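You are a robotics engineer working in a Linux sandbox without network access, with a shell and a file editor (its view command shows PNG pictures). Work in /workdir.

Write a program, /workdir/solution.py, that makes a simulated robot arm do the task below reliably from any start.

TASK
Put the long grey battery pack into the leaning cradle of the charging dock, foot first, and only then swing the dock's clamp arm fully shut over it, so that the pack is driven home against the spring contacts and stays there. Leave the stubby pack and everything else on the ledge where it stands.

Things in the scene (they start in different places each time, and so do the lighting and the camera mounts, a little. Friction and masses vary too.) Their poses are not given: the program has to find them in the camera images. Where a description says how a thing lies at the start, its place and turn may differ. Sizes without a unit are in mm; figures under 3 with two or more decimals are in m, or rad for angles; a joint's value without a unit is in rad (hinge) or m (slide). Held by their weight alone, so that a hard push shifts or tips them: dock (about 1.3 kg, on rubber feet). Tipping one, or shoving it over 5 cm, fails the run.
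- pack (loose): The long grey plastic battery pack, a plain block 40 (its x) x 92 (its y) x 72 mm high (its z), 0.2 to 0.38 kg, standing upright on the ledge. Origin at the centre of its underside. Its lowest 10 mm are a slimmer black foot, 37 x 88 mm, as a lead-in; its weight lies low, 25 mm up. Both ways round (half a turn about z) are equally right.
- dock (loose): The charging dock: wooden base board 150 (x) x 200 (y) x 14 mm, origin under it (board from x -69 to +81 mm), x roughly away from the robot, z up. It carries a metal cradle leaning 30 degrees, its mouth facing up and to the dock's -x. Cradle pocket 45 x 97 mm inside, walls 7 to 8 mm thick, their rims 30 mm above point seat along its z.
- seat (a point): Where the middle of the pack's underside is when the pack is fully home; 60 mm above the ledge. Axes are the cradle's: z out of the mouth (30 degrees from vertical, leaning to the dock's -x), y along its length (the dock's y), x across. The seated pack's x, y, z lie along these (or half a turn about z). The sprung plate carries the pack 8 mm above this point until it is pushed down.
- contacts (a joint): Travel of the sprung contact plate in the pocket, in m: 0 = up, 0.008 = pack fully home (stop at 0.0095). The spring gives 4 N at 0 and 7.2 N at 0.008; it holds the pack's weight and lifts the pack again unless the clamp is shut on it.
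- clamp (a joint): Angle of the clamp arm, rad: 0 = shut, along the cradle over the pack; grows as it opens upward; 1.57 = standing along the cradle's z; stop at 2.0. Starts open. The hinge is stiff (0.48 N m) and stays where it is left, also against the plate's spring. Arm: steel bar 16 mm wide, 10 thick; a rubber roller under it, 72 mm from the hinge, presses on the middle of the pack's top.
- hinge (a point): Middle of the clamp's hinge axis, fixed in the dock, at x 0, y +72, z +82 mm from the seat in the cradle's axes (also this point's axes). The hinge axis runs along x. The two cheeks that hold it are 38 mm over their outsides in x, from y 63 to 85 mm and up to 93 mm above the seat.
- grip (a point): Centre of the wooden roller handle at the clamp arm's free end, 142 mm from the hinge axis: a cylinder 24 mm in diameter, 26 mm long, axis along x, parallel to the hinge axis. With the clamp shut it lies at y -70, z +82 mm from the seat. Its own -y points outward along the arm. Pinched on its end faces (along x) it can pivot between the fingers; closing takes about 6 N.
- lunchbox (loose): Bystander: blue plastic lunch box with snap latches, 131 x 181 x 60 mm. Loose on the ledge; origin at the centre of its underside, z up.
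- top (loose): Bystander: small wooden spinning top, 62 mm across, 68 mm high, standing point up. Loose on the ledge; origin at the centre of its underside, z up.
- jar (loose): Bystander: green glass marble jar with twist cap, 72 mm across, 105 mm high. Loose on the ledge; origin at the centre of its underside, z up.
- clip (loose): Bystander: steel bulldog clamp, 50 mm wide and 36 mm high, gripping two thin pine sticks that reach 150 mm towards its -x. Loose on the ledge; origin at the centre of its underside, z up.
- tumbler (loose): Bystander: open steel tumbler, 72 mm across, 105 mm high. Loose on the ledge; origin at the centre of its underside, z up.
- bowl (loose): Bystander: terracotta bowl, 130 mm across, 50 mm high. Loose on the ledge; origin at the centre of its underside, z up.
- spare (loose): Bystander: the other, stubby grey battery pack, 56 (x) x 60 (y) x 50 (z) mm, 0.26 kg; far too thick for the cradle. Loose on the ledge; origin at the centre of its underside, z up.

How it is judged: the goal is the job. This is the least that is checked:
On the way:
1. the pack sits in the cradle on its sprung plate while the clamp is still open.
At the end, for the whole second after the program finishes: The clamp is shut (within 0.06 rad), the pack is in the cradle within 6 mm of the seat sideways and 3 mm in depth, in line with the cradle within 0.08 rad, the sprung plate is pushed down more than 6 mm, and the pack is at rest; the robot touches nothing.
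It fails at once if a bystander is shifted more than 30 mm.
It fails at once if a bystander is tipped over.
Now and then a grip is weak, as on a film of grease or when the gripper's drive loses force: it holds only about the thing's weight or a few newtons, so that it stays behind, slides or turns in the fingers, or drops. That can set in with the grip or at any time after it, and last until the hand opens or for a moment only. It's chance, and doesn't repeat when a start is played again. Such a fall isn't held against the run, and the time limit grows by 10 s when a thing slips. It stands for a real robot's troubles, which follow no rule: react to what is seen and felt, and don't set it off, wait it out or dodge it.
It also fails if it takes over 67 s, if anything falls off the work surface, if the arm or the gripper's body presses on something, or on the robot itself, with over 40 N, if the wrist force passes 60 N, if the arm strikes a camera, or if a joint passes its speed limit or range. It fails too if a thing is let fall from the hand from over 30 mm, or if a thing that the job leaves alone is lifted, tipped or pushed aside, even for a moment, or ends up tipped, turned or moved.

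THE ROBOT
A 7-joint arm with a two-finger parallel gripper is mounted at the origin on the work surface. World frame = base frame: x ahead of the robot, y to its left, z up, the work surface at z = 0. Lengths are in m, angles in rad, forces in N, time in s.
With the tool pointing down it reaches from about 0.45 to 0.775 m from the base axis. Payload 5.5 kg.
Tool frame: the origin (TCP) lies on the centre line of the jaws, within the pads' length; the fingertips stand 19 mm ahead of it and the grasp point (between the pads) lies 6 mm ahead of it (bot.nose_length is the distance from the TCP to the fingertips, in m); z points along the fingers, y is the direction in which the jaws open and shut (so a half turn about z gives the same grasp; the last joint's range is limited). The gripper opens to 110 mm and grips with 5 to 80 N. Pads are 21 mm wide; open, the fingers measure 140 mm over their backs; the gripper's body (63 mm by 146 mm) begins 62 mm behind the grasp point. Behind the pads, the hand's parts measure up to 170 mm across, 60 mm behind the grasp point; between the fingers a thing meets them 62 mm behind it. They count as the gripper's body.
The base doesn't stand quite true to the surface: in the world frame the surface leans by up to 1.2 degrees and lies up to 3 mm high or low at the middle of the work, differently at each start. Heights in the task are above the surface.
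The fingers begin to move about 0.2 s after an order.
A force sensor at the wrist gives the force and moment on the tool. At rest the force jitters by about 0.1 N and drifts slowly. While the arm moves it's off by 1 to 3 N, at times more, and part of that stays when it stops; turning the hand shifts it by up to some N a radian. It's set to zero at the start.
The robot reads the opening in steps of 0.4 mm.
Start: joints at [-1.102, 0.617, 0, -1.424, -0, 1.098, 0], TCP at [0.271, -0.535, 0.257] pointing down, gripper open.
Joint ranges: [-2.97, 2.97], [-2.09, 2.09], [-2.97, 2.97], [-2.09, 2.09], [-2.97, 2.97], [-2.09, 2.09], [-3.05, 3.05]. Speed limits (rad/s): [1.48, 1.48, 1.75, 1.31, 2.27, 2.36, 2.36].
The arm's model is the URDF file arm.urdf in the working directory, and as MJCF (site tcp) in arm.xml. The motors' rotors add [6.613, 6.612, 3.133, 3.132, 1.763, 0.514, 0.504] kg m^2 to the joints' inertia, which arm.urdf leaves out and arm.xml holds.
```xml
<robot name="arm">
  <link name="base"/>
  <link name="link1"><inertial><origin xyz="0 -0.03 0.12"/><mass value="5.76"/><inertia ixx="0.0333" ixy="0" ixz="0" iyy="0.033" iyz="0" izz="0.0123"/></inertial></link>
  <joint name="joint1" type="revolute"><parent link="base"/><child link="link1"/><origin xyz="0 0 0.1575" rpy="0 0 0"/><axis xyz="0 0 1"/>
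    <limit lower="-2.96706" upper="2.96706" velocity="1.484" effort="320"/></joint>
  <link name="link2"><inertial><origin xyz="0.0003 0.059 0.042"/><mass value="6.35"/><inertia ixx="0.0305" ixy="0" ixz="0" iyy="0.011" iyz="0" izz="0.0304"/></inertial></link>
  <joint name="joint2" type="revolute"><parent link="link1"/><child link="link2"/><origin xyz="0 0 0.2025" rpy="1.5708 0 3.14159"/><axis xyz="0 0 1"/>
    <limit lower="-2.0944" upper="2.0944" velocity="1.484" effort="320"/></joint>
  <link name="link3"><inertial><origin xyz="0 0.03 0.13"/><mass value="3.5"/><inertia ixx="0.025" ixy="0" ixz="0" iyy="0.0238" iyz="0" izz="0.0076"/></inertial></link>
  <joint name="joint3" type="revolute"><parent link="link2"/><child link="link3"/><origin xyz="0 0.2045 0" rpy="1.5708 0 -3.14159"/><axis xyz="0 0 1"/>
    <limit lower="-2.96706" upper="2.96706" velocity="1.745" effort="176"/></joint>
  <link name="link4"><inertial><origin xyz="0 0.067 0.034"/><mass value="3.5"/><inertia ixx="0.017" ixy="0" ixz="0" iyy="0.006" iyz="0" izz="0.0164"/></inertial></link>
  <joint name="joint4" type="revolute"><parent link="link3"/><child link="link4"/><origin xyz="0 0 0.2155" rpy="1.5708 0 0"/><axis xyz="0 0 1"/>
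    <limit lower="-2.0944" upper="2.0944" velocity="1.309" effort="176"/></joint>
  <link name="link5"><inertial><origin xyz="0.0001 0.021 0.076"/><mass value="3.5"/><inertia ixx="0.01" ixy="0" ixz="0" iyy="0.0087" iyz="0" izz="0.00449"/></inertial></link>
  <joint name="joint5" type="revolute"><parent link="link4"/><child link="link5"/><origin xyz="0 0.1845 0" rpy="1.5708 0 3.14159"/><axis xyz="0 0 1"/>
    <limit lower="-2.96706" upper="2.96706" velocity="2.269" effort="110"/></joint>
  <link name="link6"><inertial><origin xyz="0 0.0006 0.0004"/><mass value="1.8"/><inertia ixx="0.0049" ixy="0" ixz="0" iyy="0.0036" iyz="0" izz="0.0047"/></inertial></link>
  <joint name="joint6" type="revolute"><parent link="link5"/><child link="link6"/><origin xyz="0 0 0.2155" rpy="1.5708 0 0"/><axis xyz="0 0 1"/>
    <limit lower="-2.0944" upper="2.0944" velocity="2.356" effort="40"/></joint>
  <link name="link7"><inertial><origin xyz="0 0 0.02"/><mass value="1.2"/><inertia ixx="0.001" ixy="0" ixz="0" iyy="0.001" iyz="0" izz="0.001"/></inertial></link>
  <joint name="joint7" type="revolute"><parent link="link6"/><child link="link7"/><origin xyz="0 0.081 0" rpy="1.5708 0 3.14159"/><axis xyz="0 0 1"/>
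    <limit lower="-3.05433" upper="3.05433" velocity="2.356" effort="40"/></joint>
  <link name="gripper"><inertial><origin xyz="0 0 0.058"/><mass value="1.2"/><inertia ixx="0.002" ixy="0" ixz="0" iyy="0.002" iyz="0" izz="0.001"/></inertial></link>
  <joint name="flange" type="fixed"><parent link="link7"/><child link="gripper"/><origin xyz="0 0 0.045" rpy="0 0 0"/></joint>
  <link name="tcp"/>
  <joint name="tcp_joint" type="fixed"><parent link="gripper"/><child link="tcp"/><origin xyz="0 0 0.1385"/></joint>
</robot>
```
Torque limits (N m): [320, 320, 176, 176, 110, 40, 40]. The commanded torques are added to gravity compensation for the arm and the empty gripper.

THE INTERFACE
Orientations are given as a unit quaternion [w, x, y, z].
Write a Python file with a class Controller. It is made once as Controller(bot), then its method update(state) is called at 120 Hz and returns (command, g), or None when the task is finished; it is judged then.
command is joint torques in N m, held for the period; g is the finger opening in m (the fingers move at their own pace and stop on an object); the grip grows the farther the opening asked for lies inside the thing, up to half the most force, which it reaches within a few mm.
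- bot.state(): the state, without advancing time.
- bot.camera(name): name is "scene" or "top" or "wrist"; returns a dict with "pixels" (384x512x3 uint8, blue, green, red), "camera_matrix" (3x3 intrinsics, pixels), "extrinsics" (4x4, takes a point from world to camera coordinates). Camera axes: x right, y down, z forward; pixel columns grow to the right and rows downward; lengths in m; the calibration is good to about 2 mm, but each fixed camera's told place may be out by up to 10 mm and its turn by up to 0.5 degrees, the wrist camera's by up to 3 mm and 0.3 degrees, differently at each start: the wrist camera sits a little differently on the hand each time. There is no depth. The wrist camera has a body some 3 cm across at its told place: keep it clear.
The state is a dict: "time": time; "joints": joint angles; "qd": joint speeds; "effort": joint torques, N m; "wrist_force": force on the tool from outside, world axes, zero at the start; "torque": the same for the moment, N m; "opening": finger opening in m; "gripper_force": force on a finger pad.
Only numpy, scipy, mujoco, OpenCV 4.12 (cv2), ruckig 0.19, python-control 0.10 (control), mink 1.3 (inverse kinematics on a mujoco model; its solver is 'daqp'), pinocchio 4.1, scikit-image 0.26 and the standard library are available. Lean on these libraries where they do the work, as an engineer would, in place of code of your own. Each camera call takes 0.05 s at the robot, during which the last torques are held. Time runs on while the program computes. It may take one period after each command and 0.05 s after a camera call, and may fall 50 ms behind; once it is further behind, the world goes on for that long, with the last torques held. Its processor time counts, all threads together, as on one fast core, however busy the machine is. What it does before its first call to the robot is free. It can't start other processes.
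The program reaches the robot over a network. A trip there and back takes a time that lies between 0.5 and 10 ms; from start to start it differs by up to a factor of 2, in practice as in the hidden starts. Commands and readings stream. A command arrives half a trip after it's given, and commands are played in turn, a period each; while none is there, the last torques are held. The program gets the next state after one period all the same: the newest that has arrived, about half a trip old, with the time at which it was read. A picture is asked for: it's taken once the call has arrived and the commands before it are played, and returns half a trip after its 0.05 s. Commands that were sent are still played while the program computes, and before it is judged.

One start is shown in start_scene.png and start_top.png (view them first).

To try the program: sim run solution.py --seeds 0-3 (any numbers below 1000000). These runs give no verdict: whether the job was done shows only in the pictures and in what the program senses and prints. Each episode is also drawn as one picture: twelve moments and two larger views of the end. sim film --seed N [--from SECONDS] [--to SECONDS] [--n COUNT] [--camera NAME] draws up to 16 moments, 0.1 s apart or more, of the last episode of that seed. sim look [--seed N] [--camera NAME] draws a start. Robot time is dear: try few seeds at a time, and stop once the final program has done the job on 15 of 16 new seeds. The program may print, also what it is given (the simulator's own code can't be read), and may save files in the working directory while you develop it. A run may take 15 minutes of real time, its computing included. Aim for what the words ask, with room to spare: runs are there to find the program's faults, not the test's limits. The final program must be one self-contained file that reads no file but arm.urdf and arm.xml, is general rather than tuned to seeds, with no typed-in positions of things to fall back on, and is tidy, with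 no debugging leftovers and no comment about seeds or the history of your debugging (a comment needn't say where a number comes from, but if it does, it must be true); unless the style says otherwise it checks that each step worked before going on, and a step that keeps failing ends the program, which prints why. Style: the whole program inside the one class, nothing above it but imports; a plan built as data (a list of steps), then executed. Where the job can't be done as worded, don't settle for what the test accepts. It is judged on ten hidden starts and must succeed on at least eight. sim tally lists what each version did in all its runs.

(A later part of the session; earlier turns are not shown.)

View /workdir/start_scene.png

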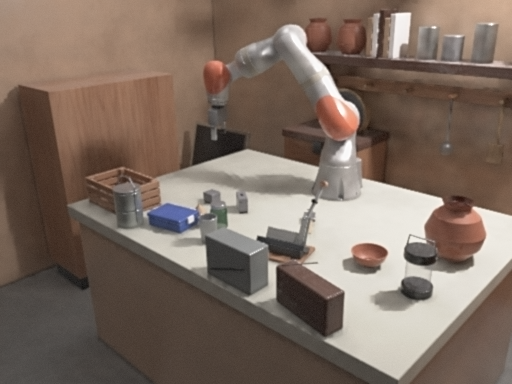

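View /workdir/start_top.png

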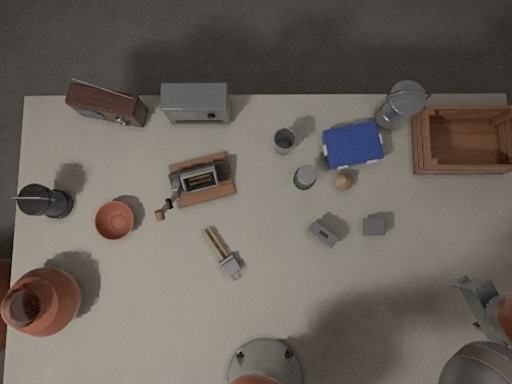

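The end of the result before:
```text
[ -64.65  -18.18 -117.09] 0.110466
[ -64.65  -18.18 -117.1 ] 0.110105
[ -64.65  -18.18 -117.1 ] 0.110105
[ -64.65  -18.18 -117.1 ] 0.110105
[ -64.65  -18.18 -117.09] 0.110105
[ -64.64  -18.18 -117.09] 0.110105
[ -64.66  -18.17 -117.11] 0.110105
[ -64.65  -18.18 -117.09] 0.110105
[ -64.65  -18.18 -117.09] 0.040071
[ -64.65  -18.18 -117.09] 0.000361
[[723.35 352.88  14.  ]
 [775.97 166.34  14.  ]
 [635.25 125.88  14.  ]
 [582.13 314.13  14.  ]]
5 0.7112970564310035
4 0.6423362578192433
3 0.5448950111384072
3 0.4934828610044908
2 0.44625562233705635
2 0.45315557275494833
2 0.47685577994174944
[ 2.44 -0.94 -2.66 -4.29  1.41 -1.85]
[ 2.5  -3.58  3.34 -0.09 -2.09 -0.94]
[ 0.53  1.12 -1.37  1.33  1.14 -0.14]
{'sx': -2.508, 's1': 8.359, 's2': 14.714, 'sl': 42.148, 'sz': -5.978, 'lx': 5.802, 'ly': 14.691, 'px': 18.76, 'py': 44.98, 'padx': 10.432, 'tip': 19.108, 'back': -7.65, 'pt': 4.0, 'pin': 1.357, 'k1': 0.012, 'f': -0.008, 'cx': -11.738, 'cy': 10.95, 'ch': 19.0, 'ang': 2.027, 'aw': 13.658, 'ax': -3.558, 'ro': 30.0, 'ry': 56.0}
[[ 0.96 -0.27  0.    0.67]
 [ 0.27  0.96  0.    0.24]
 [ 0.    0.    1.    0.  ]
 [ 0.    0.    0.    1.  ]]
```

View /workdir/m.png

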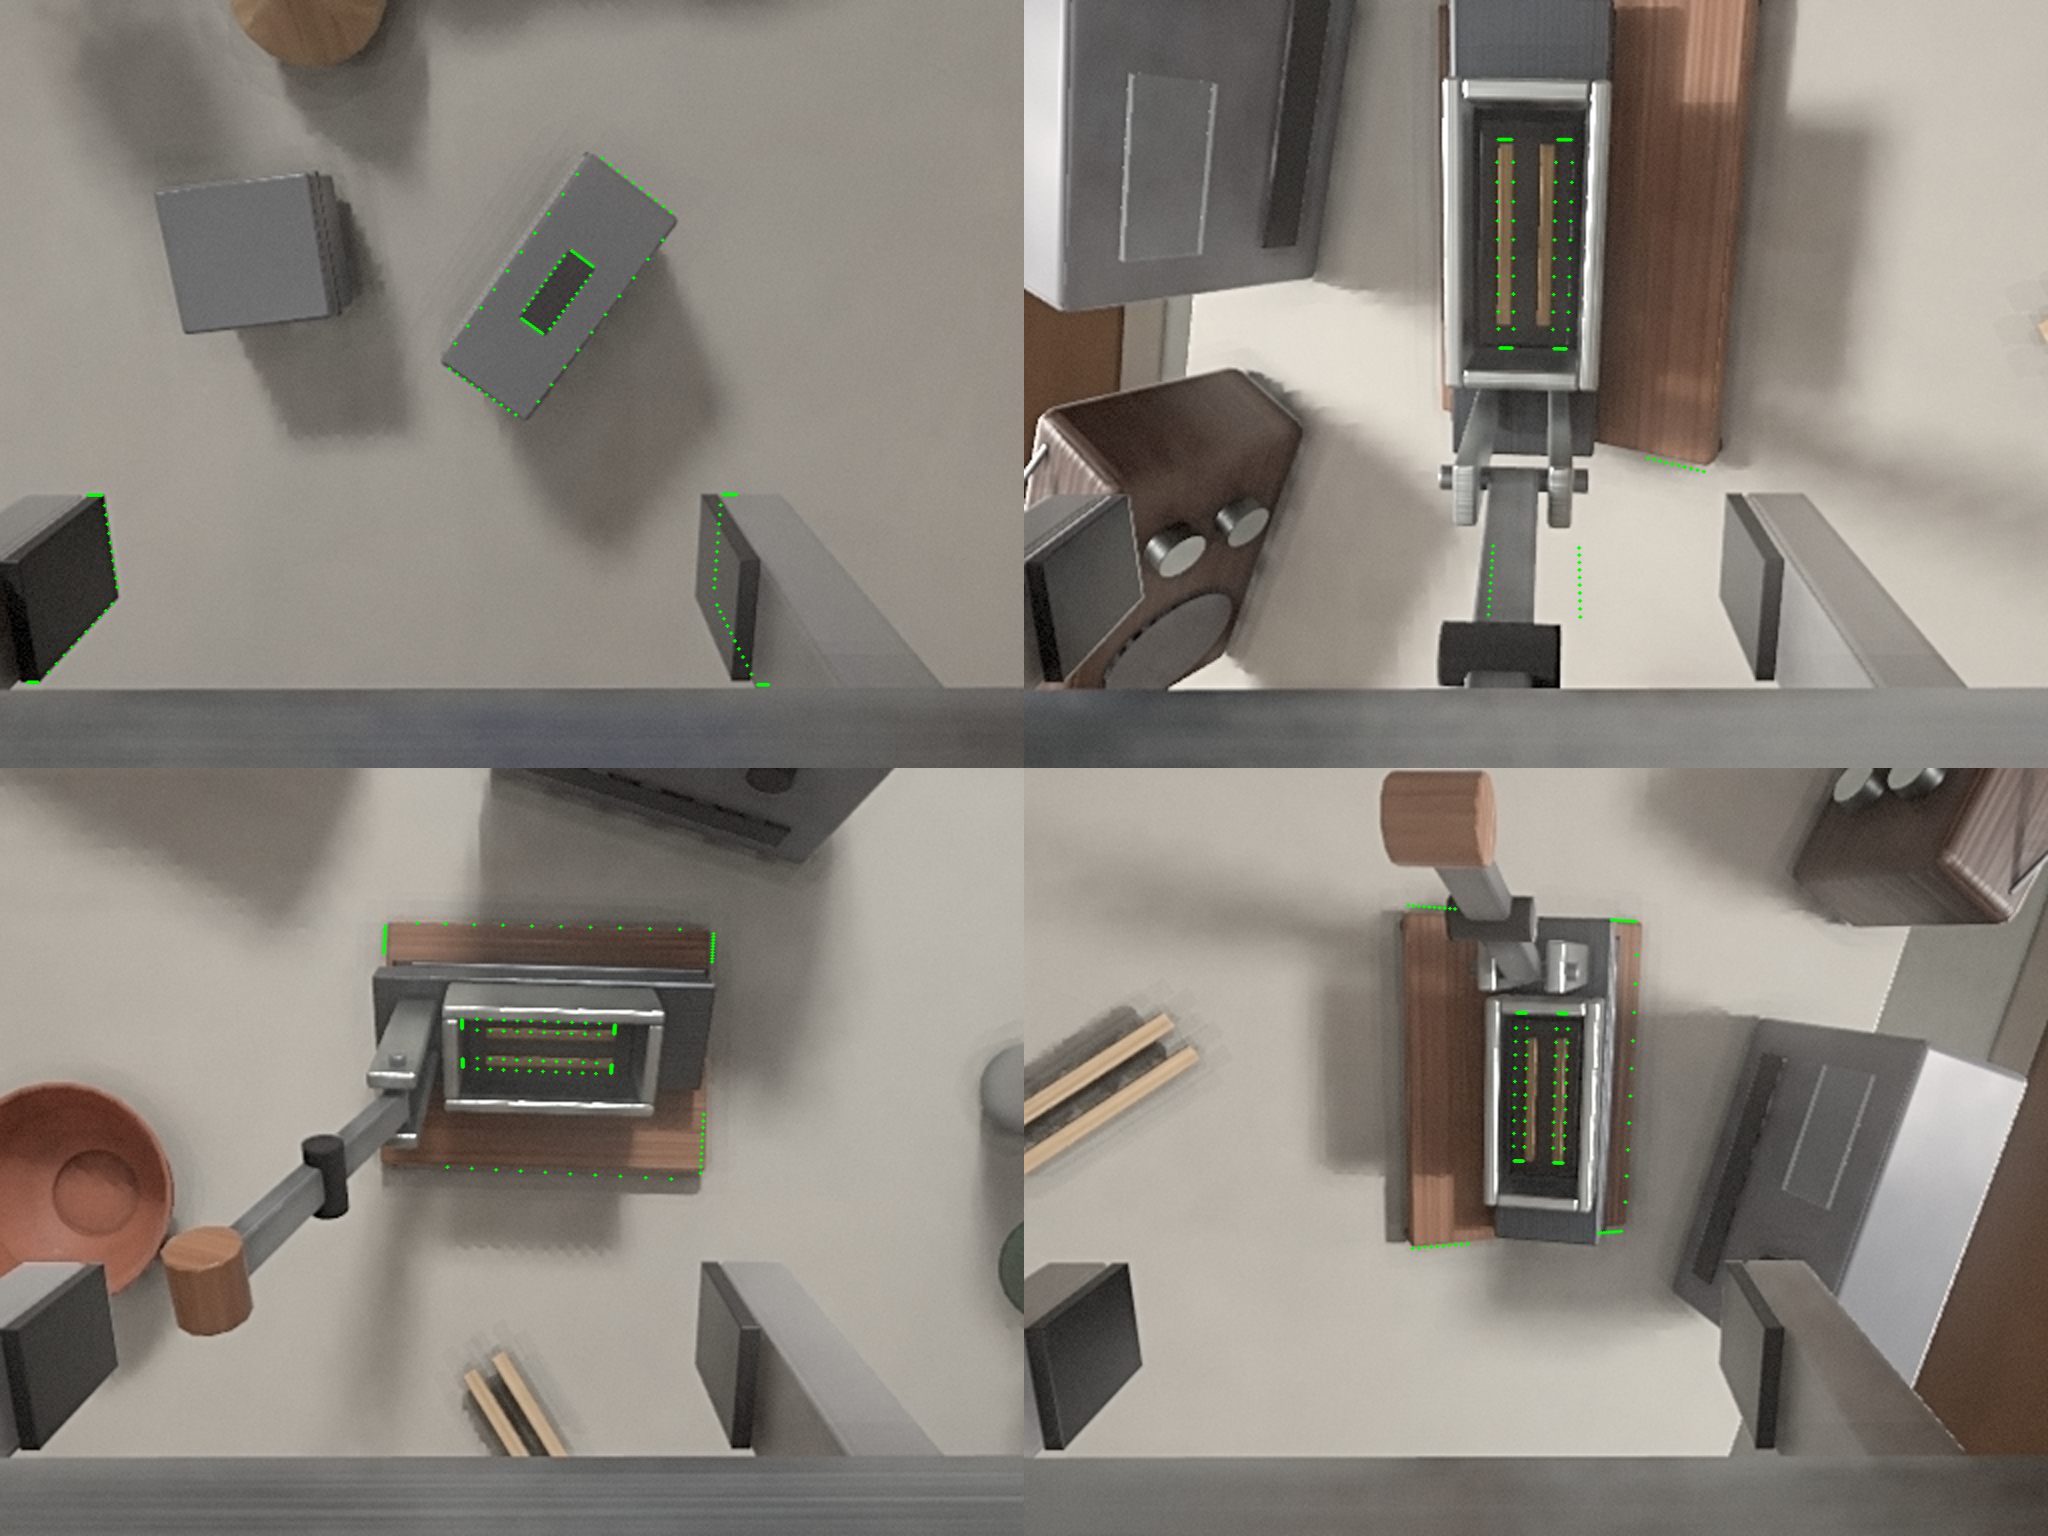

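```bash
cd /workdir; cat > dev/tri.py <<'E'
exec(open('dev/meas.py').read().split('for w in W')[0])
obs={'b+-':{3:(325,32),6:(708,162),7:(601,456)},'b--':{3:(620,41),6:(704,402),7:(386,477)},'b++':{3:(337,413),6:(389,155),7:(618,155)},'b-+':{4:(692,464),5:(678,394),6:(382,396),7:(381,145)},
's+-':{3:(470,169),4:(481.5,144),5:(472,122),6:(615,268),7:(535,394)},'s--':{3:(501.5,170),4:(523.5,144.5),5:(521,122),6:(613,295),7:(505.5,393.5)},
's++':{3:(468,322),4:(480,324.5),5:(474,303),6:(486,265),7:(539,271)},'s-+':{3:(497.5,321),4:(519.5,325),5:(515,303),6:(486,292),7:(508.5,270)},
'pin+':{4:(414,477),5:(433,516),6:(398,291),3:(517,448)},'pin-':{4:(565,480),5:(577,512)},'grip':{6:(208,513),7:(414,50)},
'l1':{1:(571,250),2:(542,264)},'l2':{1:(595,268),2:(522,294)},'l3':{1:(544,335),2:(440,236)},'l4':{1:(519,318),2:(462,206)}}
def proj(w,M,p):
    X=M@w['extrinsics']; p=X[:3,:3]@p+X[:3,3]; return (w['camera_matrix']@p/p[2])[:2]
pad=[((-10.5,55,19),(104,496)),((10.5,55,19),(118,597)),((-10.5,-55,19),(701,494)),((10.5,-55,19),(696,595))]
def res(x):
    M=P(x[:3]/1e3,x[3:6]/57.3); r=[x[:3]/3*.3,x[3:6]/.3*.3]
    for p,o in zip(x[6:].reshape(-1,3),obs.values()):
        r+=[proj(W[i],M,p)-(np.array(u)-.5)/2 for i,u in o.items()]
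    return np.concatenate(r)
r=least_squares(res,np.r_[np.zeros(6),np.concatenate([[.46,-.3,.07] if k[0]=='l' else [.67,.24,.05] for k in obs])],loss='soft_l1',f_scale=.5); x=r.x; print(x[:6],r.fun[6:])
M=P(x[:3]/1e3,x[3:6]/57.3)
print([proj(W[1],M,(W[1]['T']@np.r_[np.array(p)/1e3,1])[:3])-(np.array(u)-.5)/2 for p,u in pad])
p=dict(zip(obs,x[6:].reshape(-1,3)*1e3)); B=np.array([p[k] for k in ['b+-','b--','b++','b-+']]); m=np.array([(81,-100,14),(-69,-100,14),(81,100,14),(-69,100,14)])
R,_=Ro.align_vectors(B-B.mean(0),m-m.mean(0)); t=B.mean(0)-R.apply(m.mean(0)); print(t,R.as_euler('xyz',degrees=True))
for k in p: q=R.inv().apply(p[k]-t); print(k,p[k],q,Ro.from_rotvec([0,np.pi/6,0]).apply(q-[0,0,60]))
E
python dev/tri.py
```

```text
[-7.89 -3.21  4.48 -0.68  0.81  0.35] [ -0.18   0.19   2.51   0.79   0.25  -0.4   -0.1    0.07   1.03   1.18   0.38  -0.67   0.11  -0.06   0.82   0.25   0.56  -1.13  -0.77   0.68   0.49
  -0.32   0.59   0.8    0.36  -0.16   0.13   0.4   -0.09   0.12  -1.64  -0.51   0.07   0.77  -0.6   -0.15   0.57   0.27  -0.05   0.07  -1.38  -0.63
   0.1    1.39   0.01  -0.58   0.4    0.77  -0.46  -0.22  -0.93  -0.92   0.09   0.59  -0.67  -0.86   0.89   0.25  -0.4   -0.01  -0.4   -1.31   0.12
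   1.02   0.01  -0.86   0.28  -1.53   0.09   1.43  -0.64  -0.35  -0.16  -0.22  -0.01   0.     0.01  -0.    -4.26  -0.49  -0.42   0.68 -43.59   0.42
  -0.38  -1.49 -57.95   0.44  -0.38  -1.17  30.31  -0.32   0.24   0.55  44.88  -0.3    0.24   0.6 ]
[array([ -5.09, -12.39]), array([ -5.21, -12.01]), array([-10.75,  -9.36]), array([-11.13,  -8.54])]
[679.22 237.37 -15.39] [ 2.25  2.97 16.08]
b+- [789.03 160.51  -9.11] [  83.79 -103.77   14.73] [  49.93 -103.77  -81.11]
b-- [639.67 120.56  -2.42] [ -70.93 -100.85   13.27] [ -84.79 -100.85   -5.  ]
b++ [731.32 358.57  -2.41] [ 82.85 102.62  13.27] [ 48.39 102.62 -81.89]
b-+ [583.27 315.19   7.03] [-71.71 102.    14.73] [-84.74 102.    -3.35]
s+- [690.61 204.79  68.82] [ -2.45 -31.13  85.48] [ 10.62 -31.13  23.29]
s-- [676.75 200.72  61.33] [-16.48 -31.53  77.26] [ -5.64 -31.53  23.19]
s++ [671.49 272.39  69.25] [-2.12 39.08 83.17] [ 9.75 39.08 21.13]
s-+ [657.85 268.48  61.47] [-15.88  38.77  74.67] [-6.42 38.77 20.65]
pin+ [638.16 300.51 144.28] [-30.22  78.2  155.36] [21.51 78.2  97.7 ]
pin- [597.37 290.38 118.52] [-70.82  78.66 127.41] [-27.63  78.66  93.79]
grip [545.5  315.58 259.53] [-120.95  122.66  264.39] [ -2.55 122.66 237.48]
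l1 [ 434.04 -265.4  -456.25] [-351.45 -432.95 -443.06] [-555.89 -432.95 -259.94]
l2 [ 451.22 -281.1  -100.51] [-357.76 -438.79  -86.66] [-383.16 -438.79   51.87]
l3 [ 464.04 -326.52  179.79] [-372.57 -474.96  194.89] [-255.21 -474.96  303.11]
l4 [ 462.66 -330.89  146.13] [-373.35 -480.09  161.32] [-272.67 -480.09  274.42]
```

```bash
cd /workdir; python - <<'E'
s=open('dev/tri.py').read()
s=s.replace("'l1':{1:(571,250),2:(542,264)},'l2':{1:(595,268),2:(522,294)},'l3':{1:(544,335),2:(440,236)},'l4':{1:(519,318),2:(462,206)}","'l1':{1:(571,250),2:(440,236)},'l2':{1:(595,268),2:(462,206)},'l3':{1:(544,335),2:(542,264)},'l4':{1:(519,318),2:(522,294)}")
open('dev/tri.py','w').write(s)
s=s.replace("def proj(w,M,p):","I=np.zeros(4)\ndef proj(w,M,p):").replace("return (w['camera_matrix']@p/p[2])[:2]","p=p/p[2]; p[:2]*=1+I[0]/100+I[1]*(p[:2]@p[:2]); return (w['camera_matrix']@p)[:2]+I[2:]")
s=s.replace("M=P(x[:3]/1e3,x[3:6]/57.3); r=[","I[:]=x[-4:]; x=x[:-4]; M=P(x[:3]/1e3,x[3:6]/57.3); r=[I*.3/[3,.2,5,5],").replace("for k in obs])]","for k in obs]),np.zeros(4)]").replace("x=r.x;","x=r.x[:-4];print(r.x[-4:]);")
open('dev/tri2.py','w').write(s)
E
python dev/tri.py; python dev/tri2.py
```

```text
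[-2.04  0.33  2.   -0.24 -0.04  0.25] [-0.22  0.23  0.84  0.47  0.09 -0.21 -0.02 -0.25 -0.18  0.29  0.24 -0.15  0.09  0.01 -0.05 -0.18 -0.09  0.05 -1.05  0.25  0.25 -0.22 -0.02  0.09
 -0.25  0.1  -0.26 -0.04  0.22  0.03 -0.24  0.11  0.01 -0.03 -0.59  0.16 -0.06 -0.22  0.11  0.01 -0.14  0.02 -0.01  0.38  0.18 -0.23  0.19  0.46
 -0.17 -0.14 -0.26 -0.19  0.19 -0.03 -0.69 -0.21  0.45 -0.02 -0.39  0.18  0.02 -0.39  0.08  0.23  0.18 -0.27  0.53 -0.38  0.22  3.17  0.53 -1.58
 -0.31  0.31  0.12 -0.02 -0.13  0.02  0.12  0.07  0.07 -0.09 -0.07  0.05 -0.05 -0.06 -0.17  0.12 -0.11 -0.14  0.17 -0.15  0.12  0.14  0.06 -0.06
  0.05  0.05]
[array([ 0.17, -4.58]), array([ 0.12, -3.53]), array([ 0.39, -2.46]), array([-0.61, -1.49])]
[678.08 237.04  -7.61] [ 0.86  0.06 15.94]
b+- [783.11 163.08   5.4 ] [ 80.65 -99.76  14.59] [ 47.14 -99.76 -79.65]
b-- [639.75 122.4    4.38] [-68.36 -99.52  13.41] [-82.5  -99.52  -6.17]
b++ [728.4  354.54   7.2 ] [80.64 99.37 13.41] [ 46.54  99.37 -80.67]
b-+ [584.43 313.96   8.56] [-68.94  99.91  14.59] [-82.41  99.91  -4.85]
s+- [691.17 204.74  69.54] [  3.63 -33.49  77.66] [ 11.97 -33.49  13.48]
s-- [677.6  200.73  62.19] [-10.52 -33.73  70.3 ] [ -3.96 -33.73  14.18]
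s++ [671.97 271.62  70.18] [ 3.54 36.09 77.26] [11.69 36.09 13.18]
s-+ [658.57 267.84  62.75] [-10.38  36.02  69.81] [-4.08 36.02 13.69]
pin+ [639.86 299.83 144.98] [-19.67  73.16 151.49] [28.71 73.16 89.06]
pin- [600.02 289.71 118.62] [-60.72  73.97 125.07] [-20.05  73.97  86.71]
grip [545.26 317.91 249.12] [-105.77  118.08  254.87] [  5.83 118.08 221.65]
l1 [ 476.72 -321.93   79.82] [-347.25 -480.8    94.29] [-283.59 -480.8   203.32]
l2 [ 470.26 -330.61   77.59] [-355.85 -487.4    92.14] [-292.1  -487.4   205.76]
l3 [ 446.11 -313.29   75.94] [-374.31 -464.14   90.12] [-309.1  -464.14  213.24]
l4 [ 452.18 -304.14   75.72] [-365.96 -457.01   89.81] [-302.02 -457.01  208.79]
[-1.46 -0.01 -0.09 -1.82]
[-2.03  0.56  1.4  -0.37 -0.03  0.28] [ 0.14 -0.37 -0.03  0.28 -0.22  0.24  0.93  0.46  0.09 -0.21 -0.05 -0.13 -0.07  0.27  0.18 -0.11  0.08  0.   -0.06 -0.17 -0.08  0.06 -0.98  0.28
  0.23 -0.23 -0.03  0.07 -0.29  0.13 -0.22 -0.06  0.22  0.06 -0.26  0.1   0.04 -0.04 -0.62  0.14 -0.03 -0.24  0.09  0.03 -0.14  0.01  0.01  0.35
  0.16 -0.25  0.2   0.41 -0.18 -0.15 -0.24 -0.17  0.19 -0.05 -0.72 -0.23  0.46 -0.06 -0.4   0.17  0.02 -0.35  0.07  0.19  0.16 -0.3   0.51 -0.34
  0.24  3.07  0.56 -1.59 -0.33  0.29  0.13 -0.02 -0.14  0.03  0.09  0.05  0.05 -0.07 -0.07  0.05 -0.04 -0.06 -0.16  0.12 -0.1  -0.13  0.18 -0.16
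  0.13  0.15  0.07 -0.07  0.06  0.06]
[array([ 2.78, -5.58]), array([ 2.64, -5.24]), array([-0.7 , -3.25]), array([-1.71, -2.89])]
[678.6  236.7   -8.85] [ 0.93  0.1  15.98]
b+- [785.58 161.31   3.88] [  82.07 -101.7    14.53] [  48.35 -101.7   -80.41]
b-- [639.51 120.04   3.1 ] [ -69.71 -101.19   13.47] [ -83.64 -101.19   -5.44]
b++ [729.57 356.33   6.11] [ 81.9  101.22  13.47] [ 47.66 101.22 -81.25]
b-+ [583.17 314.87   7.46] [-70.26 101.67  14.53] [-83.58 101.67  -4.25]
s+- [691.65 204.    69.47] [  3.4  -33.74  78.88] [ 12.39 -33.74  14.65]
s-- [677.89 199.93  62.02] [-10.93 -34.    71.42] [ -3.76 -34.    15.35]
s++ [672.15 271.86  70.07] [ 3.33 36.86 78.34] [12.06 36.86 14.22]
s-+ [658.56 268.03  62.55] [-10.77  36.79  70.79] [-3.93 36.79 14.73]
pin+ [639.65 300.33 145.69] [-20.21  74.4  153.32] [29.15 74.4  90.92]
pin- [599.32 289.96 119.22] [-61.79  75.1  126.75] [-20.14  75.1   88.7 ]
grip [544.36 318.46 250.42] [-107.03  119.75  257.17] [  5.9  119.75 224.27]
l1 [ 476.98 -322.21   79.85] [-347.83 -480.33   95.89] [-283.28 -480.33  204.99]
l2 [ 470.44 -331.01   77.6 ] [-356.53 -487.03   93.73] [-291.9  -487.03  207.48]
l3 [ 445.98 -313.47   76.06] [-375.22 -463.46   91.77] [-309.06 -463.46  215.12]
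l4 [ 452.12 -304.2    75.82] [-366.76 -456.24   91.44] [-301.91 -456.24  210.61]
```

```bash
cd /workdir; python - <<'E'
s=open('dev/meas.py').read()
s=s.replace("g=dict(sx=0,s1=6.5,s2=11.5,sl=38,","D0=P((.678,.237,-.001),Ro.from_euler('xyz',[.6,0,15.94],degrees=True).as_rotvec());K0[:3,3]=[.4613,-.3175,.004]\ng=dict(bz=8,sx=0,s1=5.5,s2=10.5,sl=35,").replace("sig=dict(","sig=dict(bz=5,")
s=s.replace(",14)",",G.bz)").replace("x=x0.copy();","x=x0.copy(); x[12:18]=[-2,.8,2,-.24,0,.1];").replace("(5,4,3,3,2,2,2)","(2.5,2,2,2,1.5,1.5)").replace("for w in W: print","for w in []: print").replace("back=-9","back=-7")
open('dev/meas2.py','w').write(s)
E
python dev/meas2.py
```

View /workdir/m.png

```text
[[723.35 352.88  14.  ]
 [775.97 166.34  14.  ]
 [635.25 125.88  14.  ]
 [582.13 314.13  14.  ]]
2.5 0.14535295356787675
2 0.11520905245030637
2 0.1078022230166201
2 0.10312398554854364
1.5 0.10548054672537649
1.5 0.10568982954084495
[ 0.29  0.17  1.39 -0.35  1.43 -0.38]
[ 1.37  0.15 -2.51  0.23 -1.14 -0.86]
[-2.25  1.59  1.08  0.05 -0.02 -0.07]
{'bz': 8.638, 'sx': -2.236, 's1': 5.346, 's2': 10.69, 'sl': 34.983, 'sz': 5.665, 'lx': 5.897, 'ly': 15.003, 'px': 19.267, 'py': 45.884, 'padx': 10.411, 'tip': 18.521, 'back': -7.861, 'pt': 4.0, 'pin': -0.22, 'k1': -0.0, 'f': -0.004, 'cx': -0.006, 'cy': 0.637, 'ch': 19.0, 'ang': 1.854, 'aw': 7.371, 'ax': -1.437, 'ro': 30.0, 'ry': 56.0}
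[[ 0.96 -0.27  0.    0.68]
 [ 0.27  0.96 -0.01  0.24]
 [ 0.    0.01  1.   -0.  ]
 [ 0.    0.    0.    1.  ]]
```

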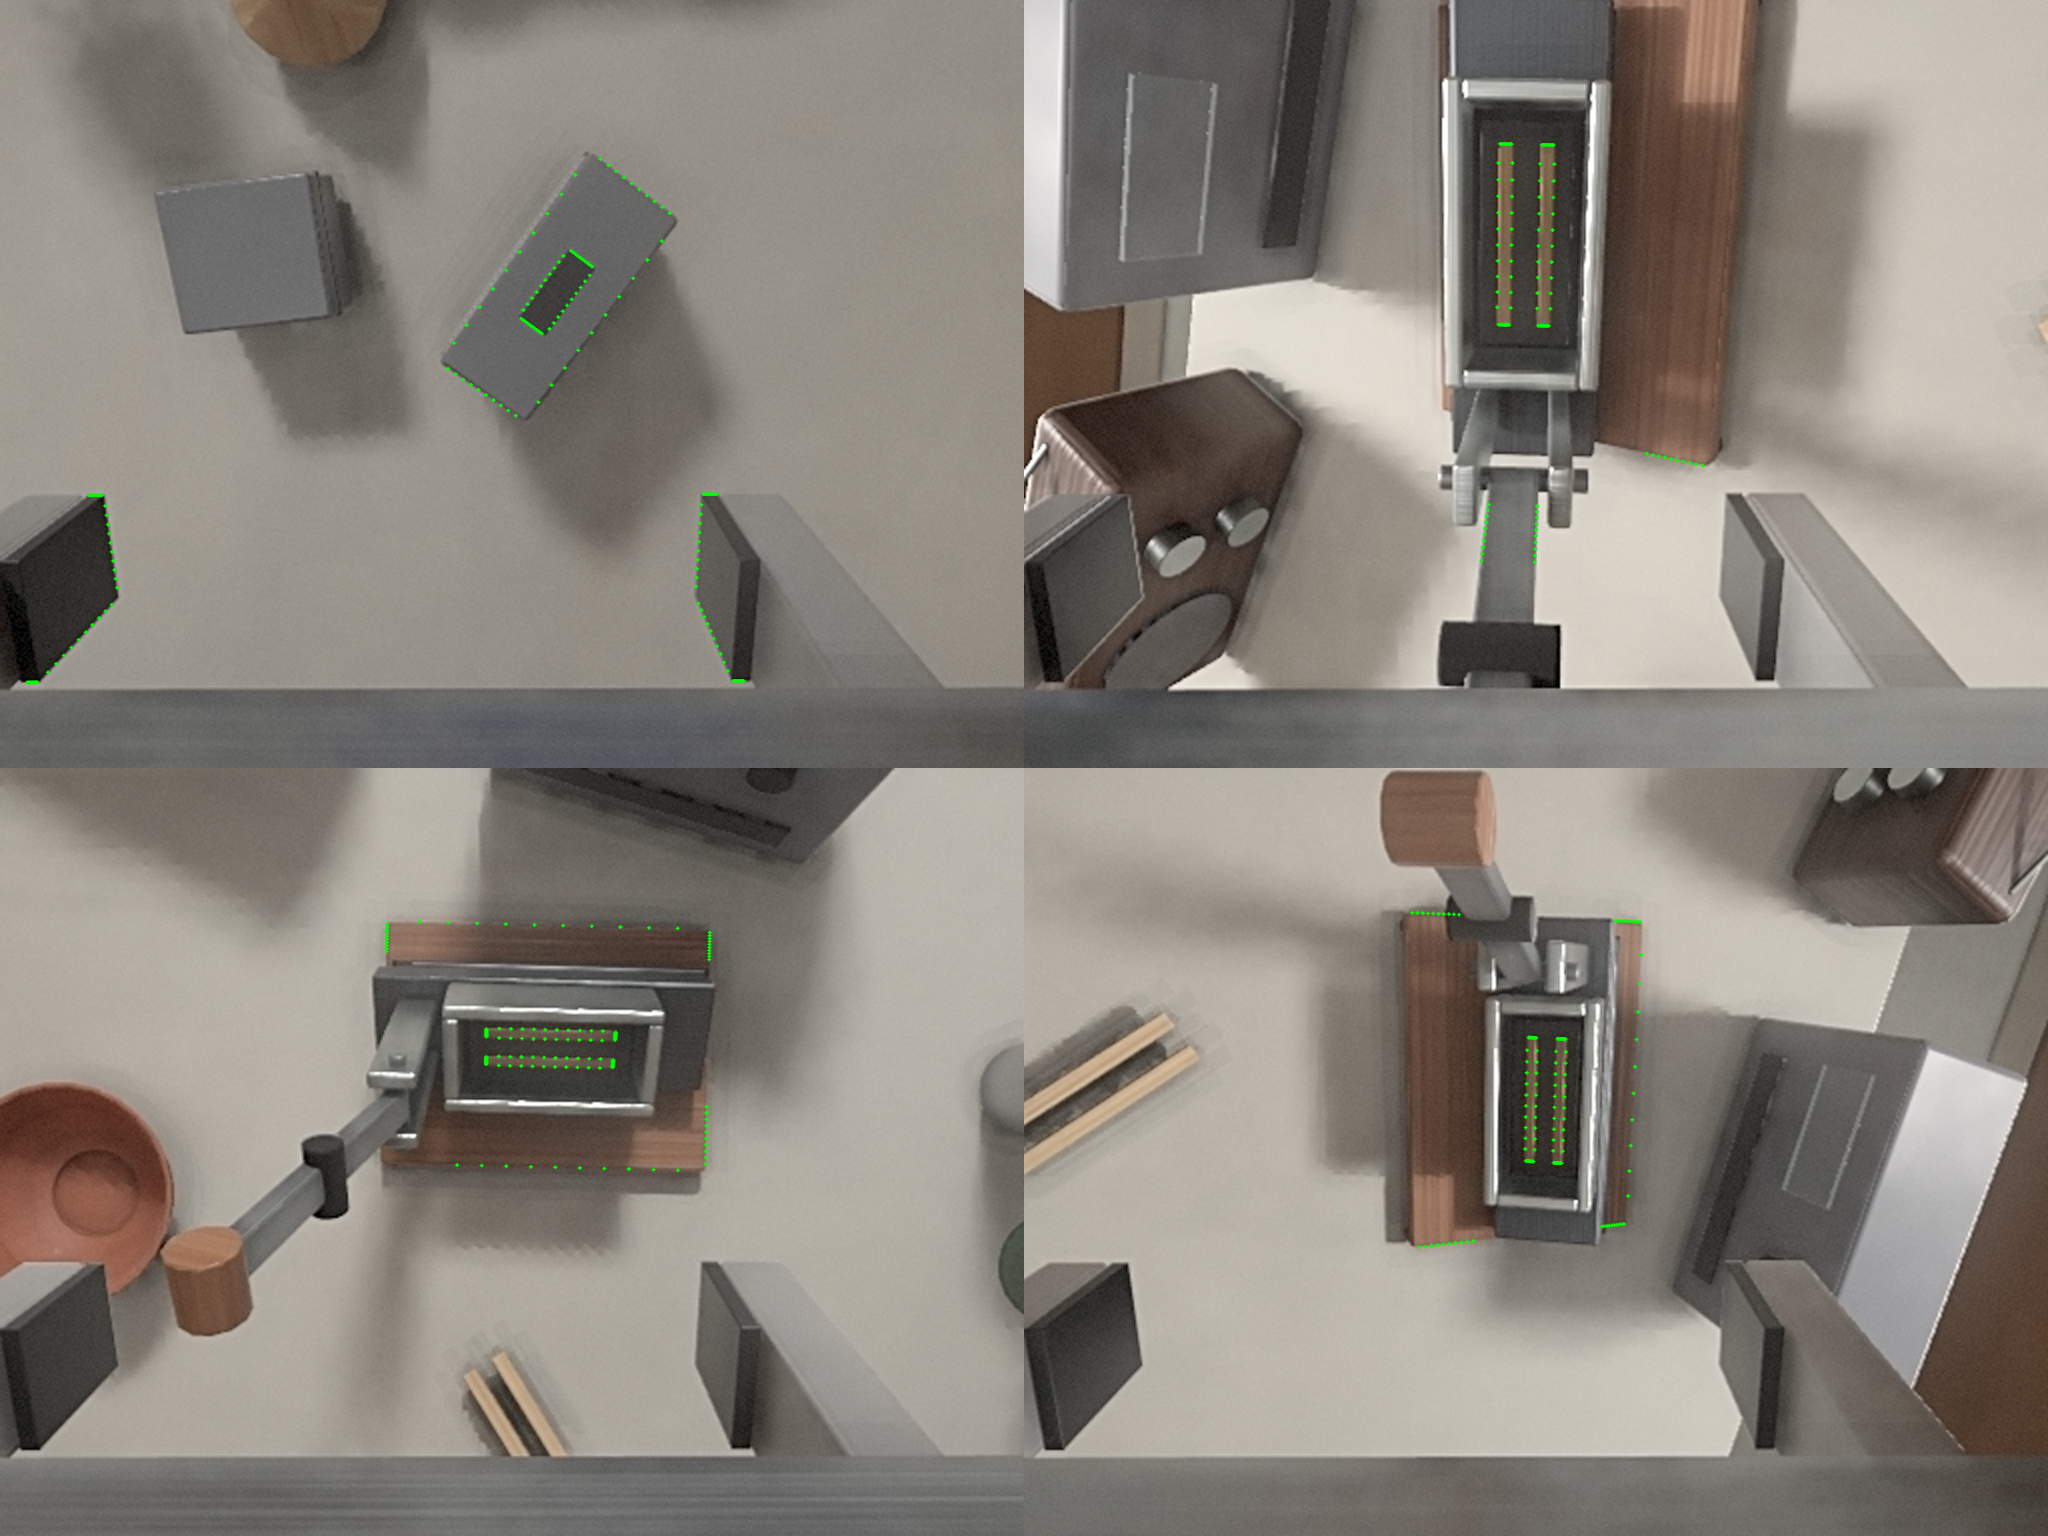

